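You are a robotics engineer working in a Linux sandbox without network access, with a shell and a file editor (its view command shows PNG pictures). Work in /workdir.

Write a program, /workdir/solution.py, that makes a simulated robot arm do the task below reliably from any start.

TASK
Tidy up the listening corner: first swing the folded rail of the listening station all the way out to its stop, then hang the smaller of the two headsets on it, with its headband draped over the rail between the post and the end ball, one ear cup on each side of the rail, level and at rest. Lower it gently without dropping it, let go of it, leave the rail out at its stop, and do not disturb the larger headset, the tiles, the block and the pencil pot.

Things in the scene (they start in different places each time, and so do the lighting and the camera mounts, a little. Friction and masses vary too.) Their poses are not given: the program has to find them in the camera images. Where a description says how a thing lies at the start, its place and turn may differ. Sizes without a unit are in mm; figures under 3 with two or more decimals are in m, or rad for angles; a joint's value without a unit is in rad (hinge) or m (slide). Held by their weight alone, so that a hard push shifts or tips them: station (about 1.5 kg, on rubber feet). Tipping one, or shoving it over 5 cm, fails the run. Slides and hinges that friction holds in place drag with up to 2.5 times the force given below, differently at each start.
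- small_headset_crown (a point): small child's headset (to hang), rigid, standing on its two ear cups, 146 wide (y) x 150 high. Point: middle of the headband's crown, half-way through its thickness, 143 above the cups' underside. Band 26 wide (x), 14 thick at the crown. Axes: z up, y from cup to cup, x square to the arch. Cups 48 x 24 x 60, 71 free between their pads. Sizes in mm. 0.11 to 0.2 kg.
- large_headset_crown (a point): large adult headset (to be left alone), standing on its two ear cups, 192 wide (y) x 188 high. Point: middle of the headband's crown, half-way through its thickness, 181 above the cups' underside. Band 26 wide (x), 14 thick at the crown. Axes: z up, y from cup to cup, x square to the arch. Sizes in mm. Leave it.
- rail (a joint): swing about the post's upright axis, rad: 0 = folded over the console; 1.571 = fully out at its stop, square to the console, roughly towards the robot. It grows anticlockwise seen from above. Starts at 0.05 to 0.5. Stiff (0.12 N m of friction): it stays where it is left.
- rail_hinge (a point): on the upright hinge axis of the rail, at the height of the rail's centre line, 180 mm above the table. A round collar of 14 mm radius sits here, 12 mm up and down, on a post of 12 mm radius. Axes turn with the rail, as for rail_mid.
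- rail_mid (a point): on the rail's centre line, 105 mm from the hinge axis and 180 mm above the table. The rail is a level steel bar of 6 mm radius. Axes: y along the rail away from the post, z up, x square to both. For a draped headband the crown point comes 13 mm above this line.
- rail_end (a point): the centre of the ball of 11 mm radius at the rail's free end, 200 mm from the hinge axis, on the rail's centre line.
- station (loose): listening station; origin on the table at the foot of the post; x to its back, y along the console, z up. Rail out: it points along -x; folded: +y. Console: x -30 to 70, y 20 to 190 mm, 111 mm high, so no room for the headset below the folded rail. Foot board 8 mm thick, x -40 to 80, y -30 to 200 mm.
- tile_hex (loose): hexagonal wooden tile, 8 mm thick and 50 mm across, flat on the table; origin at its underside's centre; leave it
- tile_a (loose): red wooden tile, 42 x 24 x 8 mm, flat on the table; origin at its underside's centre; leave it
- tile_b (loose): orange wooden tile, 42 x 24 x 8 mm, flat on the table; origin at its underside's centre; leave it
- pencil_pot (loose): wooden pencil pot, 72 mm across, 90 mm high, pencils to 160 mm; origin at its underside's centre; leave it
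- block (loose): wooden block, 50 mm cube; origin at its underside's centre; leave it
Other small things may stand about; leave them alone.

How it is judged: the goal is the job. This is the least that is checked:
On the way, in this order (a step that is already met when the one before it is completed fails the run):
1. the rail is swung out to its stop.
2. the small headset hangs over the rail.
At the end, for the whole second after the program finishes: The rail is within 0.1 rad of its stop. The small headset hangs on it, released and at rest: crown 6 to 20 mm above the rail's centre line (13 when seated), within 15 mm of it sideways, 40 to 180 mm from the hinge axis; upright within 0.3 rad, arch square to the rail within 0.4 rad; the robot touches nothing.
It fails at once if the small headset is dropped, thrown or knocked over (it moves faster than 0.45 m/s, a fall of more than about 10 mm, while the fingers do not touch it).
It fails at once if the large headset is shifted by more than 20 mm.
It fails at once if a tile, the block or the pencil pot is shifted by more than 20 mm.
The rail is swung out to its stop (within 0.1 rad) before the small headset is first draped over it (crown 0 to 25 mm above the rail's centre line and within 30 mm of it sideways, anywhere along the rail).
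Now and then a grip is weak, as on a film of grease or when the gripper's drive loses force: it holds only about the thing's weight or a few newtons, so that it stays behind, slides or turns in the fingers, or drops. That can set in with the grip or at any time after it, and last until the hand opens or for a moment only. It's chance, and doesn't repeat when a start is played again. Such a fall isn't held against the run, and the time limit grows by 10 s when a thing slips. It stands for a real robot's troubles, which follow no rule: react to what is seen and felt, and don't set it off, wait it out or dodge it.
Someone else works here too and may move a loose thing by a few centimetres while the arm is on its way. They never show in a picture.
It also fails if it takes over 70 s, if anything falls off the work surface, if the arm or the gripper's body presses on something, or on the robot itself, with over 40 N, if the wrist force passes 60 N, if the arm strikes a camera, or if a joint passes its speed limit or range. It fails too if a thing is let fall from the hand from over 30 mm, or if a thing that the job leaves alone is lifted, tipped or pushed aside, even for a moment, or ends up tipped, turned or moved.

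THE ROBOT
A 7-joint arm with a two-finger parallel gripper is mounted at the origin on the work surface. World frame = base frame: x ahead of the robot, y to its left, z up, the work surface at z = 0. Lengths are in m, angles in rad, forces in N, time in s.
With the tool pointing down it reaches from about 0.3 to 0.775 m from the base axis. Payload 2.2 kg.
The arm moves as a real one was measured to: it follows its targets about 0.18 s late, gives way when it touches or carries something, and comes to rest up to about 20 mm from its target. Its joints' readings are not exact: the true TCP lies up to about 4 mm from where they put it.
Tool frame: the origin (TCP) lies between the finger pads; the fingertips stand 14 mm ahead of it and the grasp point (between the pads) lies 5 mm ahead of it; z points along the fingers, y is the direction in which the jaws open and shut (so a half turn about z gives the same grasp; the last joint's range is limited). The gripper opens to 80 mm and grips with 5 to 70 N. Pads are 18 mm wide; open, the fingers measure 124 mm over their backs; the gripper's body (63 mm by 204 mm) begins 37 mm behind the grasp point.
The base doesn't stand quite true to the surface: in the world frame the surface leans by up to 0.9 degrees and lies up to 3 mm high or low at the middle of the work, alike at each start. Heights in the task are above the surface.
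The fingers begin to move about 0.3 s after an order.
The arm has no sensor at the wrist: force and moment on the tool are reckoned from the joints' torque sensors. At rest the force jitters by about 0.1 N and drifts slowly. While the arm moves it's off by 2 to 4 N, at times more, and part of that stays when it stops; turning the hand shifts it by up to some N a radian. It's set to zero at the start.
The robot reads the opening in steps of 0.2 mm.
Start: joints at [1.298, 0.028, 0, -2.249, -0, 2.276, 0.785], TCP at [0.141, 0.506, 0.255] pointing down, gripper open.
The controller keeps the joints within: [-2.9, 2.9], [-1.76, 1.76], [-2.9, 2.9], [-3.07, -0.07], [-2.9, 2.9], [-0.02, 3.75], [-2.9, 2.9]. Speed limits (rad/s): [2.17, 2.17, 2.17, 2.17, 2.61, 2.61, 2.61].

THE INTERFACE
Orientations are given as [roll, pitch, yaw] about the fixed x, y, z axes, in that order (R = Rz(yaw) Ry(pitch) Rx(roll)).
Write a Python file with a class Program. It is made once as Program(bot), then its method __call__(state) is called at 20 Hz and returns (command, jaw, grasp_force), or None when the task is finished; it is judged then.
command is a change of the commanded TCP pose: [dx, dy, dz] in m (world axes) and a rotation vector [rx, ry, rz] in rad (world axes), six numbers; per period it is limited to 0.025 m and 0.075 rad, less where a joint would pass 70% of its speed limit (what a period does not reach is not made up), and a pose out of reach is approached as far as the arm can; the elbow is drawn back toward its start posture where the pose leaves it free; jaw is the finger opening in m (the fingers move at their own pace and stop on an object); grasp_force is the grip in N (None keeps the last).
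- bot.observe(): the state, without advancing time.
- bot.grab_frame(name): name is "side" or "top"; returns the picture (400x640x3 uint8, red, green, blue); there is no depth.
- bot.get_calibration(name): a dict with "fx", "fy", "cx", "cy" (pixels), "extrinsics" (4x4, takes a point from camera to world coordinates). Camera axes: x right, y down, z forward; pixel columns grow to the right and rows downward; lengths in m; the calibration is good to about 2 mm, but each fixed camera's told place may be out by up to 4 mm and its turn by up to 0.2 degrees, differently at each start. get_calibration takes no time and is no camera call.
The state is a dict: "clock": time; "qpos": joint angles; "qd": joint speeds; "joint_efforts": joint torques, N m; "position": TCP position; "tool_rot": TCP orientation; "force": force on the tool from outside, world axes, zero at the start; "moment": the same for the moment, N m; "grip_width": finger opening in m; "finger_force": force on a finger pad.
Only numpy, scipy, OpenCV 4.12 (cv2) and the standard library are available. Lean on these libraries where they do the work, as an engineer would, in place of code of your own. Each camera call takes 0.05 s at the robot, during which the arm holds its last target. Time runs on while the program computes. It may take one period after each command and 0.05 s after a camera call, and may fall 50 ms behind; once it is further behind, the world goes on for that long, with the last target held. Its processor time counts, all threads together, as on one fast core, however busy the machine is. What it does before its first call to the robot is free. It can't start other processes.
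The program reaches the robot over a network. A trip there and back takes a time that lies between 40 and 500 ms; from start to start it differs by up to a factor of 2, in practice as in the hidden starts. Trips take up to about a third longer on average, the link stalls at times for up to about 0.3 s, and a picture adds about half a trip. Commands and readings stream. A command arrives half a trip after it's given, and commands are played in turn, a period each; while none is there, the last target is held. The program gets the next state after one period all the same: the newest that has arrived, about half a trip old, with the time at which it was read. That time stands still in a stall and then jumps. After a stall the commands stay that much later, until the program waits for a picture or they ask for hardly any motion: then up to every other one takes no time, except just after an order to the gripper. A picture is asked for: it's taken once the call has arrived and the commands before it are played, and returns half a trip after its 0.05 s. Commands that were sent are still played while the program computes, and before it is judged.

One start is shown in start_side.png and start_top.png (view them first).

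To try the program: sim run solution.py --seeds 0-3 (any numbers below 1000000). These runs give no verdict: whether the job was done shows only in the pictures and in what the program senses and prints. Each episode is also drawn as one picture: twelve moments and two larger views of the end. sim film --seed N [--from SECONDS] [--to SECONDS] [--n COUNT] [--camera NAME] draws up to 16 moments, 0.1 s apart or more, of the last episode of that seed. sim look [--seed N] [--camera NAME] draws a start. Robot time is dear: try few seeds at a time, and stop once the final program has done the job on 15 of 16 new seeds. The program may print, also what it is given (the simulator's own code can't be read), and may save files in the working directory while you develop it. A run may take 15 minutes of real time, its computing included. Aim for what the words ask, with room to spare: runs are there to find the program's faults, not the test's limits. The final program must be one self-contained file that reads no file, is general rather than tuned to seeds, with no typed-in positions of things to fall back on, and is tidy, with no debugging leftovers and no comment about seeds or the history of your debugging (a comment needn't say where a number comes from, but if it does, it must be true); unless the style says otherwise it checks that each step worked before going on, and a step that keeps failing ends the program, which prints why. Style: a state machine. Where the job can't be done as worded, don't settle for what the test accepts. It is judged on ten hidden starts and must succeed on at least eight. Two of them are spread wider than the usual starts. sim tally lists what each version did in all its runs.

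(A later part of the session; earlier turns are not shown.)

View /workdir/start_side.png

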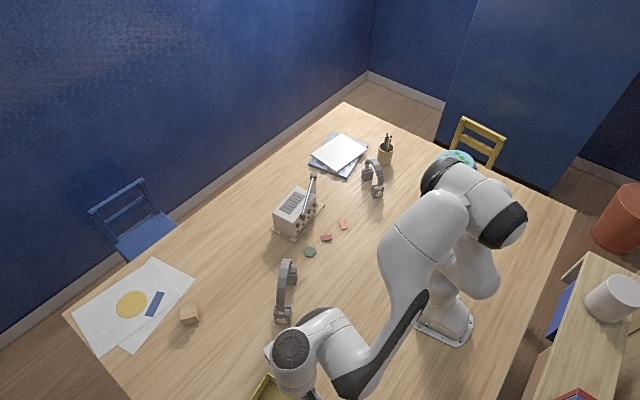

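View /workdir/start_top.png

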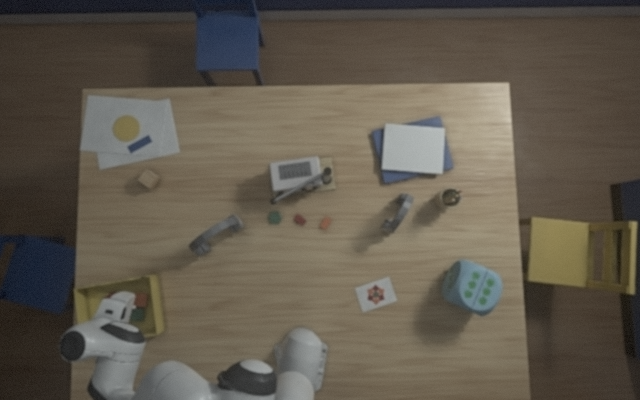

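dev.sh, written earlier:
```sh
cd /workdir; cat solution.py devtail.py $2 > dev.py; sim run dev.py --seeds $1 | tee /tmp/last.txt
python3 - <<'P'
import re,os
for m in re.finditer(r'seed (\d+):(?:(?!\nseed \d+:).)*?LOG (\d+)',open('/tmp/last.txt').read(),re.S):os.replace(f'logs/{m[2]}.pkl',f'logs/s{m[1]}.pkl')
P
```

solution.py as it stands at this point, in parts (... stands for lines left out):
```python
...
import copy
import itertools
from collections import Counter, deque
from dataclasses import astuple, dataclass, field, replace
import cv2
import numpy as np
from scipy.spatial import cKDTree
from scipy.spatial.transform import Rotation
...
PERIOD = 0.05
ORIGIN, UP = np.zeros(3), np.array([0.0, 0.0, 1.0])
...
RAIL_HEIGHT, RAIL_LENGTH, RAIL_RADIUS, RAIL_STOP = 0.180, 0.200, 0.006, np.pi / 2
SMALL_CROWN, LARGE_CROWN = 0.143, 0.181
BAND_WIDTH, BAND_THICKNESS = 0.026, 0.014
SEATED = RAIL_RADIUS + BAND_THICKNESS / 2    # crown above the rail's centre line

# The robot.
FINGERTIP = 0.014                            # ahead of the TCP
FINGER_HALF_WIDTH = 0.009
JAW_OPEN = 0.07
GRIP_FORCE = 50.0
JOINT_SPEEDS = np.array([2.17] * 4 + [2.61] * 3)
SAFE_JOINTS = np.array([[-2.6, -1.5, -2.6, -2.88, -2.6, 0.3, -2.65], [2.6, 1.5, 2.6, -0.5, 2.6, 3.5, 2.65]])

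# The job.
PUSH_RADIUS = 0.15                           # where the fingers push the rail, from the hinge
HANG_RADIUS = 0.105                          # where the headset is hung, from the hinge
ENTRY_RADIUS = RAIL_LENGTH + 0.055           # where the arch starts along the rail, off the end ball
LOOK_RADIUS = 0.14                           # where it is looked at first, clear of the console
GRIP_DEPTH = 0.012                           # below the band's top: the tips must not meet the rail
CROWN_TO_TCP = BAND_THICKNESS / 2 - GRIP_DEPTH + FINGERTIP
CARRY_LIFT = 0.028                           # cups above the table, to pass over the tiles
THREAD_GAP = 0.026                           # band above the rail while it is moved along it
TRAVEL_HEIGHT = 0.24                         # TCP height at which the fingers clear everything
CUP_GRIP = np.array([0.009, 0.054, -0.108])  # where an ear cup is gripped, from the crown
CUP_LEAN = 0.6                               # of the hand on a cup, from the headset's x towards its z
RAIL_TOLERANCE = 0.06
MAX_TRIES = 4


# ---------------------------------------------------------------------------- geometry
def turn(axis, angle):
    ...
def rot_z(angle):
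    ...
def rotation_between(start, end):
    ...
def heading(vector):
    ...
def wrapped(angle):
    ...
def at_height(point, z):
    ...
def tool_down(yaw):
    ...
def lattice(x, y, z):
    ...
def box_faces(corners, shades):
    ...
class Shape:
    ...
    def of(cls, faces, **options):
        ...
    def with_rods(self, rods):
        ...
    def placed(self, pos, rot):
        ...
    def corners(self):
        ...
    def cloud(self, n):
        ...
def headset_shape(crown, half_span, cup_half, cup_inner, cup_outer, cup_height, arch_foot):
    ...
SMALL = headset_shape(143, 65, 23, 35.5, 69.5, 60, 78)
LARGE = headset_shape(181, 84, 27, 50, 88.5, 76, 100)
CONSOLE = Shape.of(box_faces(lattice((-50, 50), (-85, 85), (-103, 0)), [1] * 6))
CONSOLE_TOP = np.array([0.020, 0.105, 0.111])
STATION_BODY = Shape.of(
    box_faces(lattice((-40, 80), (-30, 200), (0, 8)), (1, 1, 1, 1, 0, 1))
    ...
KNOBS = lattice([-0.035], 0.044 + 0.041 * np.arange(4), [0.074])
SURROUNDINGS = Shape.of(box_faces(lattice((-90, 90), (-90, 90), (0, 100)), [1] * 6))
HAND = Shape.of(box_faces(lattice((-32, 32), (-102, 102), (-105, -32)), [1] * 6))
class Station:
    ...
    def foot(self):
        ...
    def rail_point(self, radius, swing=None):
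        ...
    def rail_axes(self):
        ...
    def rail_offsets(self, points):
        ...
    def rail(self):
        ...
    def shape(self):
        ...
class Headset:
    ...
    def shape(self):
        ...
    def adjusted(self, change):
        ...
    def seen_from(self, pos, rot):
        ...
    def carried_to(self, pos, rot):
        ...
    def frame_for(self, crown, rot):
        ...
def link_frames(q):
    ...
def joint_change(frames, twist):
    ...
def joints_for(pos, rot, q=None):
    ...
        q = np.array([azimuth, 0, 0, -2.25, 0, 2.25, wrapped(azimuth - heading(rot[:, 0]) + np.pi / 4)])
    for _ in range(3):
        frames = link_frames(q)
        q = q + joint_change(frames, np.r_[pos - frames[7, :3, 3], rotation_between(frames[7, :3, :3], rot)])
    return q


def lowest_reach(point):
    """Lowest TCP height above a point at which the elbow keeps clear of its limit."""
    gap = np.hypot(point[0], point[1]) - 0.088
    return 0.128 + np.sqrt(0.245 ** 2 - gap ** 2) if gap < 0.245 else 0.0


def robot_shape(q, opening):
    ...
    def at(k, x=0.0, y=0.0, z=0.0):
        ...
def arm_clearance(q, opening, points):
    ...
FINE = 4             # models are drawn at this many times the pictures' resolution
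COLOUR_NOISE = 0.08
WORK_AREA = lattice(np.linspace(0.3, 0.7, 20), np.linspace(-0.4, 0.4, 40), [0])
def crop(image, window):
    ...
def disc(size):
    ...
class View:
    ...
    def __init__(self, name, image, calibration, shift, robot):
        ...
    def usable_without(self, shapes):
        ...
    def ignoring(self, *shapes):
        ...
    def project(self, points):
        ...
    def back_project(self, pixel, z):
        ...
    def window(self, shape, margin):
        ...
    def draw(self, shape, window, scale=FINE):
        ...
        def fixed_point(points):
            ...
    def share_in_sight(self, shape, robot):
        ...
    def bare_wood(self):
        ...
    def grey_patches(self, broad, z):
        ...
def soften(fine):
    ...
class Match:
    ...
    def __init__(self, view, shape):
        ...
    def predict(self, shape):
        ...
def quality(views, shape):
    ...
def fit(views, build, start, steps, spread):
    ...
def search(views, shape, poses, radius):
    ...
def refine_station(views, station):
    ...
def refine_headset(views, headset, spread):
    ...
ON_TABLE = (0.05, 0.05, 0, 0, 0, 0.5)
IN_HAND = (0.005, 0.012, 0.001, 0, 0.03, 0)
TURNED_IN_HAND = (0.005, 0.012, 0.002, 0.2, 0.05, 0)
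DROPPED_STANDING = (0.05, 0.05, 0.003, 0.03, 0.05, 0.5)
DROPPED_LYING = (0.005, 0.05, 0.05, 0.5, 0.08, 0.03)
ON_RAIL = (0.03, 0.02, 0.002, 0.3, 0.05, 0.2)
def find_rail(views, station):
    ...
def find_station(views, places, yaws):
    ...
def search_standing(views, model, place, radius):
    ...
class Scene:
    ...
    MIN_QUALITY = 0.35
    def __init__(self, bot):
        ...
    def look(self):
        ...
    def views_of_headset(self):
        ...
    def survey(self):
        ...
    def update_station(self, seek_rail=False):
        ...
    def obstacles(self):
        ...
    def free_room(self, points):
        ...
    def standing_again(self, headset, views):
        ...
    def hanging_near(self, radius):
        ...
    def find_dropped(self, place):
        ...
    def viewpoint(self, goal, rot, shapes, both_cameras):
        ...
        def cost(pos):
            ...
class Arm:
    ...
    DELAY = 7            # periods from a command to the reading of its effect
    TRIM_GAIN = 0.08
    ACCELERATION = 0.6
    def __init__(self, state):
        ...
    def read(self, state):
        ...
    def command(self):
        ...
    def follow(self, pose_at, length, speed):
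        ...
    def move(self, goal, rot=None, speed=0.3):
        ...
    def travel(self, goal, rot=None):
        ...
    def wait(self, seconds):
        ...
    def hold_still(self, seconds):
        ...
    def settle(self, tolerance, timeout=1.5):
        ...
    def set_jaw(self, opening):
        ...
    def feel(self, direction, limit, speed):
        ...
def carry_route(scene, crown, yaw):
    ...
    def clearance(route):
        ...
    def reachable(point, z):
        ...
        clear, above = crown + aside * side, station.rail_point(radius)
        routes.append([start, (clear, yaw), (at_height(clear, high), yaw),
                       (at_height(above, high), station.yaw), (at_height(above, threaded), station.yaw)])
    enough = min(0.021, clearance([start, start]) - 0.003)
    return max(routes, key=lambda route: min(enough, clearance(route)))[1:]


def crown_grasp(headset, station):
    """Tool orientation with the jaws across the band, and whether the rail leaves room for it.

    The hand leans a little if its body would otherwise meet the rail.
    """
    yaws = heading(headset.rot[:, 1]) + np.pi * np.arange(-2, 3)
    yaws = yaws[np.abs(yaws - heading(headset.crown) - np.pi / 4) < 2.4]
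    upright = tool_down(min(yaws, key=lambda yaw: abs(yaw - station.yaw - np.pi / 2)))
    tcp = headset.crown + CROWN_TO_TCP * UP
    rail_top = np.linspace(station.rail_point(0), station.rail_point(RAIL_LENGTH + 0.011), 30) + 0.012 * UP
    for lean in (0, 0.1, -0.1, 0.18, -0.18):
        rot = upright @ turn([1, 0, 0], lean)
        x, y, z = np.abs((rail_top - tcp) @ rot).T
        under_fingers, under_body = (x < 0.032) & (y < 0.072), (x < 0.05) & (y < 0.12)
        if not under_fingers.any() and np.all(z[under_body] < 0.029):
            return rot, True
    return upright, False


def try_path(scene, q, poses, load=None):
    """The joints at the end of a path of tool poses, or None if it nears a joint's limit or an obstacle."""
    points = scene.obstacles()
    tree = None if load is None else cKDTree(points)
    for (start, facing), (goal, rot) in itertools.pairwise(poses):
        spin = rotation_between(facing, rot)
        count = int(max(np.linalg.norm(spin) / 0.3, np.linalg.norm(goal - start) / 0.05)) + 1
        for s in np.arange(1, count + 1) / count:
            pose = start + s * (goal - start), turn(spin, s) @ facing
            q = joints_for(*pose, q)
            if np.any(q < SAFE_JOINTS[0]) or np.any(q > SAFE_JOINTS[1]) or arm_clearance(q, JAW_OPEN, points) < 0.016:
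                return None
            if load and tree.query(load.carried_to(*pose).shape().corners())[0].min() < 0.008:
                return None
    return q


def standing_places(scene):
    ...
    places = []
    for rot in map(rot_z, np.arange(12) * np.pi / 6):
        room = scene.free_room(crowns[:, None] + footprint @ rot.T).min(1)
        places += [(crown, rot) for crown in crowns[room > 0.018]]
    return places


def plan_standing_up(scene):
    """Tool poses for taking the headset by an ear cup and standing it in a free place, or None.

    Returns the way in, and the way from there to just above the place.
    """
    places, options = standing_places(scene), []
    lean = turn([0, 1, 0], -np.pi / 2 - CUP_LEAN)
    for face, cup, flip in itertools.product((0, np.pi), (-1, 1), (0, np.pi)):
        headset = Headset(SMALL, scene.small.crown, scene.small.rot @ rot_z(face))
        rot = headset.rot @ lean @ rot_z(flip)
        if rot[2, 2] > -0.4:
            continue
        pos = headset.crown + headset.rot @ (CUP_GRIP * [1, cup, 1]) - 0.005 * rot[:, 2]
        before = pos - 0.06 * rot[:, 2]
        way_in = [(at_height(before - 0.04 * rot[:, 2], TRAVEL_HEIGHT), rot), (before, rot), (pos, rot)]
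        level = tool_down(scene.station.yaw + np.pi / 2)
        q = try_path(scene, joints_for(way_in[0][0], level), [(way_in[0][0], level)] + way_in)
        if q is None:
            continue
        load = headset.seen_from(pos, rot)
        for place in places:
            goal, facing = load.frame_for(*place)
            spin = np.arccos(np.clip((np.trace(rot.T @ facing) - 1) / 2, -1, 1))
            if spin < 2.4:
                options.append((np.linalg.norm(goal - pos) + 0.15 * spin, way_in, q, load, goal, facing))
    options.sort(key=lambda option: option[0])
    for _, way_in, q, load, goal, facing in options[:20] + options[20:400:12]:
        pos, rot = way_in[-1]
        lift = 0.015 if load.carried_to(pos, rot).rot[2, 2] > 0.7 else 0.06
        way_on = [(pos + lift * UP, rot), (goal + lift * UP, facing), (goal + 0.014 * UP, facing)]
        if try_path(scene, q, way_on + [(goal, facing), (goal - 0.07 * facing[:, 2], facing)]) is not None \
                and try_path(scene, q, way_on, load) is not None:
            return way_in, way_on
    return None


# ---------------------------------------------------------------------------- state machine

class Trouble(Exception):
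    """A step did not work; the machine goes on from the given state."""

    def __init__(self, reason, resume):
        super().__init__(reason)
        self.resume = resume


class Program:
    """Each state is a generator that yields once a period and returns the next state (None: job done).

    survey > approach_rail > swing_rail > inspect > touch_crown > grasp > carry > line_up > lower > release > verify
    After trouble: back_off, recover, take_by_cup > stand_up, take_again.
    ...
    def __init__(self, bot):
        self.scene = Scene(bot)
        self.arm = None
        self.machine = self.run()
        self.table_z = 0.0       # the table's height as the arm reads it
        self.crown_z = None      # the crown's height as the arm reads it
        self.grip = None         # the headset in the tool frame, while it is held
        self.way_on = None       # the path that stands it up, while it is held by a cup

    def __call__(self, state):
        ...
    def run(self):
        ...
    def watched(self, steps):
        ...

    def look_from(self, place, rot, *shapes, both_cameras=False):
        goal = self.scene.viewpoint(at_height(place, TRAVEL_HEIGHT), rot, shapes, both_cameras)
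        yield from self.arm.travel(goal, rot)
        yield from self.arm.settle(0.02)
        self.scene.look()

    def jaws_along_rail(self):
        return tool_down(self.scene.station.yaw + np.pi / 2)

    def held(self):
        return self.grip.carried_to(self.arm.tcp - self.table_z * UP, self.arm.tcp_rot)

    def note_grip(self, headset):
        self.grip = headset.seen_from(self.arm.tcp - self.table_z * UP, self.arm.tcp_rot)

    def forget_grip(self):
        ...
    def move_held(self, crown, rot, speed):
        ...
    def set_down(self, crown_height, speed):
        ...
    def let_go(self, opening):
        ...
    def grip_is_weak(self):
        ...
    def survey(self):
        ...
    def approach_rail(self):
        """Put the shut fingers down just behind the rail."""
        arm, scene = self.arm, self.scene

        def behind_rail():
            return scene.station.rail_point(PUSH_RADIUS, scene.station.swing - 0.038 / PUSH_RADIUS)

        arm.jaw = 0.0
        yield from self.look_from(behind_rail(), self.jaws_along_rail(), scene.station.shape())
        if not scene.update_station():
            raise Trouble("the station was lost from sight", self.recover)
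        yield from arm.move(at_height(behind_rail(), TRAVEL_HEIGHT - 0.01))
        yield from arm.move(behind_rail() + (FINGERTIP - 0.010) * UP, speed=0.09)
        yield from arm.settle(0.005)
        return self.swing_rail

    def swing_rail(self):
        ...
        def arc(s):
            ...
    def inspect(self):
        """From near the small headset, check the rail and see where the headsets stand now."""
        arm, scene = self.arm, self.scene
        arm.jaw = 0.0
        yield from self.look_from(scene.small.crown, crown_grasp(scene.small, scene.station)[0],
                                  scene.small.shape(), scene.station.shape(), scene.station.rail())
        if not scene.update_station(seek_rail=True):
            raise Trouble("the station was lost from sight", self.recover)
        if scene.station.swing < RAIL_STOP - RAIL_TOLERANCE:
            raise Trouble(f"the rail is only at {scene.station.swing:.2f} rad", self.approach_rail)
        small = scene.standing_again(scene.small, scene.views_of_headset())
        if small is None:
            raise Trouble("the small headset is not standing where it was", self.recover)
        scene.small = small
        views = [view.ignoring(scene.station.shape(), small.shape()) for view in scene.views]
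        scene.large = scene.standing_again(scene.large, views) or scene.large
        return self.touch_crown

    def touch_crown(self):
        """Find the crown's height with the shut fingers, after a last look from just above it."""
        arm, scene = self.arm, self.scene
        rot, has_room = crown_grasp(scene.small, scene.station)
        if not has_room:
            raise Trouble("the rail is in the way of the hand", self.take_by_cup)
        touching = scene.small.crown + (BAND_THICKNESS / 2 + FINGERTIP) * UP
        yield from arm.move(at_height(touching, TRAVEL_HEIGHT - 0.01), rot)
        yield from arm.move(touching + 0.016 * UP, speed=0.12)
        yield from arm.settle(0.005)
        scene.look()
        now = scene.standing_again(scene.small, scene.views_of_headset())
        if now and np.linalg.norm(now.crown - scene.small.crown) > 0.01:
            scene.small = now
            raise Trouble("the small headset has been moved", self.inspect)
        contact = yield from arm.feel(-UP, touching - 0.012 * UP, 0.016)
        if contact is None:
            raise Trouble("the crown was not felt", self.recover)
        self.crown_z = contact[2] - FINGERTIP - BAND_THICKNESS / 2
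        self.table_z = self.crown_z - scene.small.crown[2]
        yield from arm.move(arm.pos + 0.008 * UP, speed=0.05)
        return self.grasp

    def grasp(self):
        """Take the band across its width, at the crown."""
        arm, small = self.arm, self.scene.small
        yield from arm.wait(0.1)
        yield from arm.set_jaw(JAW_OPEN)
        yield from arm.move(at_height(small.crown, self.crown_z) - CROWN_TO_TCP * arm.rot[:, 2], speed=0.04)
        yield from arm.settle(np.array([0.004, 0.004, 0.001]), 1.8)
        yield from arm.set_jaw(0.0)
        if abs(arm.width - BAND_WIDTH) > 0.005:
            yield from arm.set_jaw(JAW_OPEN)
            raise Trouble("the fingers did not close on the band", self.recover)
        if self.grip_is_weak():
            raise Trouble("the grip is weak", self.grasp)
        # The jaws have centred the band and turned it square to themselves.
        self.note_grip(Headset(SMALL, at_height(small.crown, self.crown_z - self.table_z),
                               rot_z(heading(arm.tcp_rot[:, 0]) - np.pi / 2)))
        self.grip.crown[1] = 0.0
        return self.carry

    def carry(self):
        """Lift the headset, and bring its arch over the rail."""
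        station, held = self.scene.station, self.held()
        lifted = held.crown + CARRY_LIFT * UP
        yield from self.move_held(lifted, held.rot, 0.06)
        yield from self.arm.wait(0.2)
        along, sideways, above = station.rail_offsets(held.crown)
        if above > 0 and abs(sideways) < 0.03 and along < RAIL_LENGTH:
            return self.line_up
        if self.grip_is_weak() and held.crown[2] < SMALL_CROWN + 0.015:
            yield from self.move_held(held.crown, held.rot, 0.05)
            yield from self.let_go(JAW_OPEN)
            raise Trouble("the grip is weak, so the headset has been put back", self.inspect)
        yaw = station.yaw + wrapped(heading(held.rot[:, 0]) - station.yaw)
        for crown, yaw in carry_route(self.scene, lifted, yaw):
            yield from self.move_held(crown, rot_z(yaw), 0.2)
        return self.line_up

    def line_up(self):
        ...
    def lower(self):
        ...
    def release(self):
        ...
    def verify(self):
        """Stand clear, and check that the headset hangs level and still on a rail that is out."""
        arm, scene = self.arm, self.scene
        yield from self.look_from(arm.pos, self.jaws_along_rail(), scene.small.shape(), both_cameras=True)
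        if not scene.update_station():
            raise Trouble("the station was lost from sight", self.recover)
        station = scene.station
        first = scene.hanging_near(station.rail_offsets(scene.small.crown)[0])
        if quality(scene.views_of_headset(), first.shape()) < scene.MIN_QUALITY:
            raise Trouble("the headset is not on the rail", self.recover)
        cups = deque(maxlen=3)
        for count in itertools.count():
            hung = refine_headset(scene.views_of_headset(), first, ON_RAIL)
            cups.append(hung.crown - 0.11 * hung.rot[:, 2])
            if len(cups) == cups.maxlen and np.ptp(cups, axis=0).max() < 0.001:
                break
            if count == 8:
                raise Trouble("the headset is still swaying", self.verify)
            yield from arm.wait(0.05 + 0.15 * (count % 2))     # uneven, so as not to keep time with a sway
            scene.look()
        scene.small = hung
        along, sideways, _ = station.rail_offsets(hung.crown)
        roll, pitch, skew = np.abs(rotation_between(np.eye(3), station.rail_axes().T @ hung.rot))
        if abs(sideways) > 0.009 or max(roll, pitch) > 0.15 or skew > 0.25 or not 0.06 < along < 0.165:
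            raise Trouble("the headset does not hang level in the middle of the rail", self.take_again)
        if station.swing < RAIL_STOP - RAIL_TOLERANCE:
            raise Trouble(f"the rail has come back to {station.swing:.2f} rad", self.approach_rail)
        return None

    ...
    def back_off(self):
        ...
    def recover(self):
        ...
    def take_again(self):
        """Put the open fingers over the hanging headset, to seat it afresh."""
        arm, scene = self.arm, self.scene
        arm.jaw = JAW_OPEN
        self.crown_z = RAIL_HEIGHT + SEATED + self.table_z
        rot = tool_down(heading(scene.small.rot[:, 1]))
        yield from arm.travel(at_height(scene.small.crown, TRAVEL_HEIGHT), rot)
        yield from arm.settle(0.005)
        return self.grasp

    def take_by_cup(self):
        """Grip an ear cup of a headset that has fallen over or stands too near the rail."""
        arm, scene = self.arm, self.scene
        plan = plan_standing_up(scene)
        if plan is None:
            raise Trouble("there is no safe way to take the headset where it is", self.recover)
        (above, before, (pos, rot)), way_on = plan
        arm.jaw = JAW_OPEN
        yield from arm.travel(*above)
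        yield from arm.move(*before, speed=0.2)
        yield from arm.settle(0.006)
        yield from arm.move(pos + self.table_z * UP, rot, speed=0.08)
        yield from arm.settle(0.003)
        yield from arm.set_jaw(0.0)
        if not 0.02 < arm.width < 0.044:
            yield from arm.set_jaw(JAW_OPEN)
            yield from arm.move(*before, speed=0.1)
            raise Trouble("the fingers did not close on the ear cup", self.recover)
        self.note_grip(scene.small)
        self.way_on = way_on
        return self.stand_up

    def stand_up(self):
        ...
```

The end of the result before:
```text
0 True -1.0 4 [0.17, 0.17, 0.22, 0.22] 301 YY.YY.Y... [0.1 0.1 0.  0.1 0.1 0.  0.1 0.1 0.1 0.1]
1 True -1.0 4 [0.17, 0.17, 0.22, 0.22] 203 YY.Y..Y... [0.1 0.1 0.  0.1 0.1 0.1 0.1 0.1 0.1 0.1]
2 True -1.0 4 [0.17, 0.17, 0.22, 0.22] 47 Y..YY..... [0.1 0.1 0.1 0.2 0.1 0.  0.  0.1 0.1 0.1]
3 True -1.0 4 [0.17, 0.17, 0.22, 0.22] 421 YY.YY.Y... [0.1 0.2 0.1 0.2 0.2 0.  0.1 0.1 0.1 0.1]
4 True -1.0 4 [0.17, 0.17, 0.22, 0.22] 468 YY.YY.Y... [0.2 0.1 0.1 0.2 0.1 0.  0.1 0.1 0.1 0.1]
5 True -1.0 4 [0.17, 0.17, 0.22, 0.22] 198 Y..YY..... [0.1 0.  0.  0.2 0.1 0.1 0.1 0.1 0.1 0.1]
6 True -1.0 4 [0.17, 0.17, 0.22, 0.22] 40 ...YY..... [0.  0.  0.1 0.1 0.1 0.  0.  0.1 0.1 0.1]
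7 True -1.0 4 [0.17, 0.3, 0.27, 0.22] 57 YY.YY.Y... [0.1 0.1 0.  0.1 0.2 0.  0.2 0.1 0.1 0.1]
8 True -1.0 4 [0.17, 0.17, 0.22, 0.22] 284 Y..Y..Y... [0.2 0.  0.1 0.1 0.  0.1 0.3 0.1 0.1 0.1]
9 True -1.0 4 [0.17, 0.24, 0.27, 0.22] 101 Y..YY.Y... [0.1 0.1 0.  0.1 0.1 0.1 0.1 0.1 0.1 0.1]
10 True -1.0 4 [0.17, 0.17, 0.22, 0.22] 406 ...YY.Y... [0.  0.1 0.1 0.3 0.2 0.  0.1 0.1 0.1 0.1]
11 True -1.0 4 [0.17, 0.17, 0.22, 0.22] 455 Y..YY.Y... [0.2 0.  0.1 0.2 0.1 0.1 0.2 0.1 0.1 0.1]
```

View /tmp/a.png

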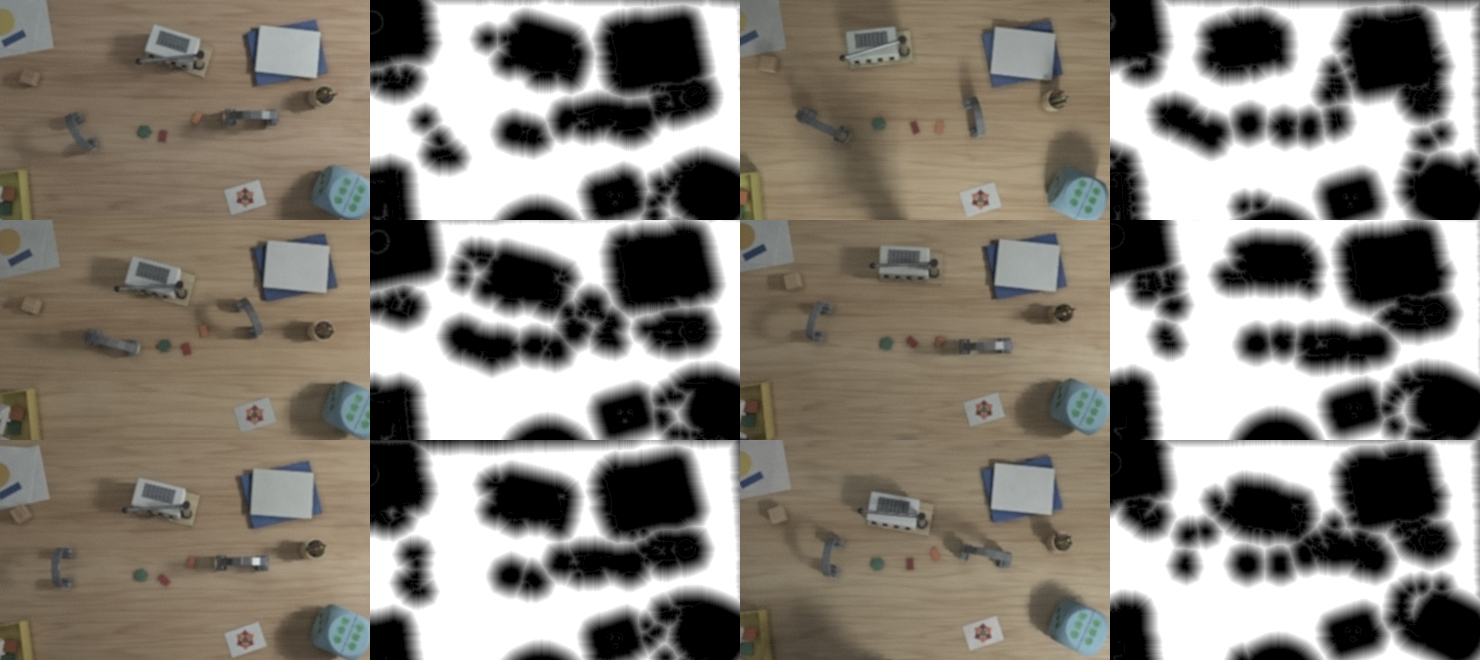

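```bash
cd /workdir; cat > ed.py <<'E'
s=open('solution.py').read()
def rep(a,b):
    global s
    assert s.count(a)>=1,a
    s=s.replace(a,b)
def between(a,b,new):
    global s
    i=s.index(a);j=s.index(b,i) if b else len(s);s=s[:i]+new+s[j:]
def save():open('solution.py','w').write(s)
E
python3 - <<'E'
from ed import *
between("def crown_grasp(","def try_path",'''def jaws_across(headset, station):
    """The tool pointing down with its jaws across the band, the way round that suits the wrist."""
    yaws = heading(headset.rot[:, 1]) + np.pi * np.arange(-2, 3)
    yaws = yaws[np.abs(yaws - heading(headset.crown) - np.pi / 4) < 2.4]
    return tool_down(min(yaws, key=lambda yaw: abs(yaw - station.yaw - np.pi / 2)))


def crown_grasp(headset, station):
    """Tool orientation on the crown, leaning a little if the hand would meet the rail; None if there is no room."""
    tcp = headset.crown + CROWN_TO_TCP * UP
    rail_top = np.linspace(station.rail_point(0), station.rail_point(RAIL_LENGTH + 0.011), 30) + 0.012 * UP
    for lean in (0, 0.1, -0.1, 0.18, -0.18):
        rot = jaws_across(headset, station) @ turn([1, 0, 0], lean)
        x, y, z = np.abs((rail_top - tcp) @ rot).T
        under_fingers, under_body = (x < 0.032) & (y < 0.072), (x < 0.05) & (y < 0.12)
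        if not under_fingers.any() and np.all(z[under_body] < 0.029):
            return rot
    return None


def shoulder_grasp(scene):
    """Tool pose on the slope of the band, on the side with more room; None if neither has enough."""
    headset, points = scene.small, scene.obstacles()
    upright = jaws_across(headset, scene.station)

    def room(pose):
        pos, rot = pose
        q = joints_for(pos, rot, joints_for(pos, upright))
        return arm_clearance(q, JAW_OPEN, points) if within_safe_range(q) else 0.0

    best = max(((headset.crown + headset.rot @ (SHOULDER_GRIP * [1, side, 1]),
                 turn(headset.rot[:, 0], -side * SHOULDER_LEAN) @ upright) for side in (-1, 1)), key=room)
    return best if room(best) > 0.018 else None


''')
rep("def lowest_reach(","def within_safe_range(q):\n    return np.all((SAFE_JOINTS[0] < q) & (q < SAFE_JOINTS[1]))\n\n\ndef lowest_reach(")
rep("np.any(q < SAFE_JOINTS[0]) or np.any(q > SAFE_JOINTS[1]) or","not within_safe_range(q) or")
rep("-1.5, -2.6, -2.88,","-1.5, -2.6, -2.92,")
rep("CUP_GRIP = ","SHOULDER_GRIP = np.array([0, 0.042, -0.013])  # where the band's slope is gripped, from the crown\nSHOULDER_LEAN = 0.6\nCUP_GRIP = ")
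between("def plan_standing_up(","# ---------------------------------------------------------------------------- state",'''def plan_standing_up(scene):
    """Tool poses for taking the lying headset by an ear cup and standing it in a free place, or None.

    Returns the way in, and the way on from there to just above the place.
    """
    headset, places, options = scene.small, standing_places(scene), []
    for cup, flip in itertools.product((-1, 1), (0, np.pi)):
        rot = headset.rot @ turn([0, 1, 0], -np.pi / 2 - CUP_LEAN) @ rot_z(flip)
        pos = headset.crown + headset.rot @ (CUP_GRIP * [1, cup, 1])
        way_in = [(at_height(pos - 0.1 * rot[:, 2], TRAVEL_HEIGHT), rot), (pos - 0.06 * rot[:, 2], rot), (pos, rot)]
        start = (way_in[0][0], jaws_along_rail(scene.station))
        q = try_path(scene, joints_for(*start), [start] + way_in)
        if q is None:
            continue
        load = headset.seen_from(pos, rot)
        for place in places:
            goal, facing = load.frame_for(*place)
            spin = np.arccos(np.clip((np.trace(rot.T @ facing) - 1) / 2, -1, 1))
            if spin < 2.4:
                options.append((np.linalg.norm(goal - pos) + 0.15 * spin, way_in, q, load, goal, facing))
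    options.sort(key=lambda option: option[0])
    for _, way_in, q, load, goal, facing in options[:20] + options[20:400:10]:
        pos, rot = way_in[-1]
        way_on = [(pos + 0.06 * UP, rot), (goal + 0.06 * UP, facing), (goal + 0.014 * UP, facing)]
        q = try_path(scene, q, [(pos, rot)] + way_on, load)
        way_out = [(goal, facing), (goal - 0.07 * facing[:, 2], facing)]
        if q is not None and try_path(scene, q, way_out) is not None:
            return way_in, way_on
    return None


''')
rep("np.array([0.009, 0.054, -0.108])  # where an ear cup is gripped, from the crown","np.array([0.013, 0.054, -0.105])  # the TCP on an ear cup, from the crown")
rep('''    def jaws_along_rail(self):
        return tool_down(self.scene.station.yaw + np.pi / 2)

''','')
rep("def jaws_across(","def jaws_along_rail(station):\n    return tool_down(station.yaw + np.pi / 2)\n\n\ndef jaws_across(")
rep("self.jaws_along_rail()","jaws_along_rail(scene.station)")
rep("crown_grasp(scene.small, scene.station)[0],","jaws_across(scene.small, scene.station),")
rep('''        rot, has_room = crown_grasp(scene.small, scene.station)
        if not has_room:
            raise Trouble("the rail is in the way of the hand", self.take_by_cup)
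''','''        rot = crown_grasp(scene.small, scene.station)
        if rot is None:
            raise Trouble("the rail leaves no room for the hand at the crown", self.take_by_shoulder)
''')
rep('''        self.crown_z = contact[2] - FINGERTIP - BAND_THICKNESS / 2
        self.table_z = self.crown_z - scene.small.crown[2]
''','''        self.table_z = contact[2] - touching[2]
        self.grasp_at = scene.small.crown - CROWN_TO_TCP * rot[:, 2]
''')
rep("        self.crown_z = None      # the crown's height as the arm reads it\n","        self.grasp_at = None     # where the TCP goes to take the band\n")
rep('"""Take the band across its width, at the crown."""','"""Take the band across its width."""')
rep("at_height(small.crown, self.crown_z) - CROWN_TO_TCP * arm.rot[:, 2], speed=0.04","self.grasp_at + self.table_z * UP, speed=0.05")
between("        self.note_grip(Headset(SMALL, at_height","        self.grip.crown[1]",'''        square = rot_z(heading(arm.tcp_rot[:, 0]) - heading(small.rot[:, 1]))
        self.note_grip(replace(small, rot=small.rot @ square))
''')
between('''        station, held = self.scene.station, self.held()
        lifted''',"        if self.grip_is_weak() and held",'''        station, held = self.scene.station, self.held()
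        along, sideways, above = station.rail_offsets(held.crown)
        in_line = abs(sideways) < 0.045 and along < RAIL_LENGTH + 0.03
        under_rail = in_line and above < 0
        lifted = held.crown + (CARRY_LIFT / 2 if under_rail else CARRY_LIFT) * UP
        yield from self.move_held(lifted, held.rot, 0.06)
        yield from self.arm.wait(0.2)
        if under_rail:
            lifted = lifted - station.rail_axes()[:, 0] * (ENTRY_RADIUS - along)
            yield from self.move_held(lifted, held.rot, 0.1)
        elif in_line:
            return self.line_up
''')
rep("        if self.grip_is_weak() and held","        elif self.grip_is_weak() and held")
rep('''        self.crown_z = RAIL_HEIGHT + SEATED + self.table_z
        rot = tool_down(heading(scene.small.rot[:, 1]))
        yield from arm.travel(at_height(scene.small.crown, TRAVEL_HEIGHT), rot)
        yield from arm.settle(0.005)
        return self.grasp
''','''        scene.small.crown[2] = RAIL_HEIGHT + SEATED
        self.grasp_at = scene.small.crown + CROWN_TO_TCP * UP
        yield from arm.travel(at_height(self.grasp_at, TRAVEL_HEIGHT), jaws_across(scene.small, scene.station))
        yield from arm.settle(0.005)
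        return self.grasp

    def take_by_shoulder(self):
        """Put the open fingers over the slope of the band, of a headset that stands at or under the rail."""
        arm = self.arm
        pose = shoulder_grasp(self.scene)
        if pose is None:
            raise Trouble("there is no safe way to take the headset where it stands", self.inspect)
        self.grasp_at, rot = pose
        before = self.grasp_at - 0.035 * rot[:, 2]
        arm.jaw = JAW_OPEN
        yield from arm.travel(at_height(before, TRAVEL_HEIGHT), rot)
        yield from arm.move(before, speed=0.12)
        yield from arm.settle(0.004)
        return self.grasp
''')
rep("that has fallen over or stands too near the rail","that has fallen over")
rep("take the headset where it is","take the headset where it lies")
rep("take_by_cup > stand_up, take_again.","take_again, take_by_shoulder, take_by_cup > stand_up.")
save()
E
sed -i 's/take_again /take_again take_by_shoulder /' devtail.py
cat > t_topple.py <<'E'
# staged: lets the headset go, tilted, part-way along the route so that it falls over
_c=_P.carry
def _carry(s):
    if getattr(s,'did',0):return (yield from _c(s))
    s.did=1;h=s.held();st=s.scene.station
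    yield from s.move_held(h.crown+.028*UP,h.rot,.08)
    r=carry_route(s.scene,h.crown+.028*UP,st.yaw+wrapped(heading(h.rot[:,0])-st.yaw))
    yield from s.move_held(r[0][0],rot_z(r[0][1])@turn([0,1,0],.5),.2)
    yield from s.arm.wait(.2)
    s.forget_grip();yield from s.arm.set_jaw(.06)
    raise Trouble('staged drop',s.recover)
_P.carry=_carry
E
cat > t_under.py <<'E'
# staged: sets the headset down at the end ball
_c=_P.carry
def _carry(s):
    if getattr(s,'did',0):return (yield from _c(s))
    s.did=1;h=s.held();st=s.scene.station
    yield from s.move_held(h.crown+.028*UP,h.rot,.08)
    r=carry_route(s.scene,h.crown+.028*UP,st.yaw+wrapped(heading(h.rot[:,0])-st.yaw))
    for p,a in r[:2]:yield from s.move_held(p,rot_z(a),.2)
    yield from s.move_held(at_height(st.rail_point(.26),.215),st.rail_axes(),.2)
    yield from s.arm.wait(.4)
    s.forget_grip();yield from s.arm.set_jaw(.04)
    raise Trouble('staged drop',s.recover)
_P.carry=_carry
E
bash dev.sh 10-11 t_topple.py | cut -c1-330;  bash dev.sh 3 t_under.py | cut -c1-330
```

```text
seed 10: ran (47.83 s, 1.42 s of it while the program computed)
  peaks (forces smoothed over 0.04 s; joint_speed as a share of its limit): {'wrist_N': 3.79, 'joint_speed': 0.34}
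  printed:
    LOG 783220
    14.2 s, inspect: the rail is only at 1.08 rad.
    23.7 s, inspect: the rail is only at 0.55 rad.
    35.2 s, inspect: the rail is only at 0.54 rad.
    46.0 s, inspect: the rail is only at 0.54 rad.
    Giving up: inspect has failed 4 times.
    END [382.9 -57.6 -37. ] [0.   0.   1.96] swing 0.540 minff 99
    LOG 783220 survey@0.0 approac@0.0 swing_r@5.9 inspect@11.6 approac@14.2 swing_r@18.1 inspect@21.4 approac@23.7 swing_r@27.8 inspect@32.7 approac@35.2 swing_r@39.1 inspect@43.7 tz 0.0
seed 11: ran (54.73 s, 1.32 s of it while the program computed)
  peaks (forces smoothed over 0.04 s; joint_speed as a share of its limit): {'wrist_N': 3.39, 'joint_speed': 0.46}
  printed:
    LOG 424745
    14.2 s, inspect: the rail is only at 0.21 rad.
    27.1 s, inspect: the rail is only at 0.20 rad.
    39.8 s, inspect: the rail is only at 0.20 rad.
    52.8 s, inspect: the rail is only at 0.20 rad.
    Giving up: inspect has failed 4 times.
    END [ 500.9 -162.2  -37. ] [-0.   -0.   -2.89] swing 0.201 minff 99
    LOG 424745 survey@0.0 approac@0.0 swing_r@5.9 inspect@11.2 approac@14.2 swing_r@18.9 inspect@24.0 approac@27.1 swing_r@31.7 inspect@36.6 approac@39.8 swing_r@44.5 inspect@49.7 tz 0.0
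seed 10 drawn, picture: /workdir/pics/film_27_10.png
seed 11 drawn, picture: /workdir/pics/film_27_11.png
2 run
seed 3: ran (52.54 s, 1.31 s of it while the program computed)
  peaks (forces smoothed over 0.04 s; joint_speed as a share of its limit): {'wrist_N': 4.48, 'joint_speed': 0.32}; upsets: ['small_headset was moved 25 mm at 2.1 s']
  printed:
    LOG 227943
    14.1 s, inspect: the rail is only at 0.22 rad.
    26.2 s, inspect: the rail is only at 0.23 rad.
    38.4 s, inspect: the rail is only at 0.22 rad.
    50.7 s, inspect: the rail is only at 0.23 rad.
    Giving up: inspect has failed 4 times.
    END [ 428.3 -109.3  -37. ] [0.   0.   2.69] swing 0.225 minff 99
    LOG 227943 survey@0.0 approac@0.0 swing_r@6.0 inspect@11.4 approac@14.1 swing_r@18.8 inspect@23.6 approac@26.2 swing_r@30.9 inspect@35.7 approac@38.4 swing_r@43.1 inspect@48.1 tz 0.0
seed 3 drawn, picture: /workdir/pics/film_28_3.png
1 run
```

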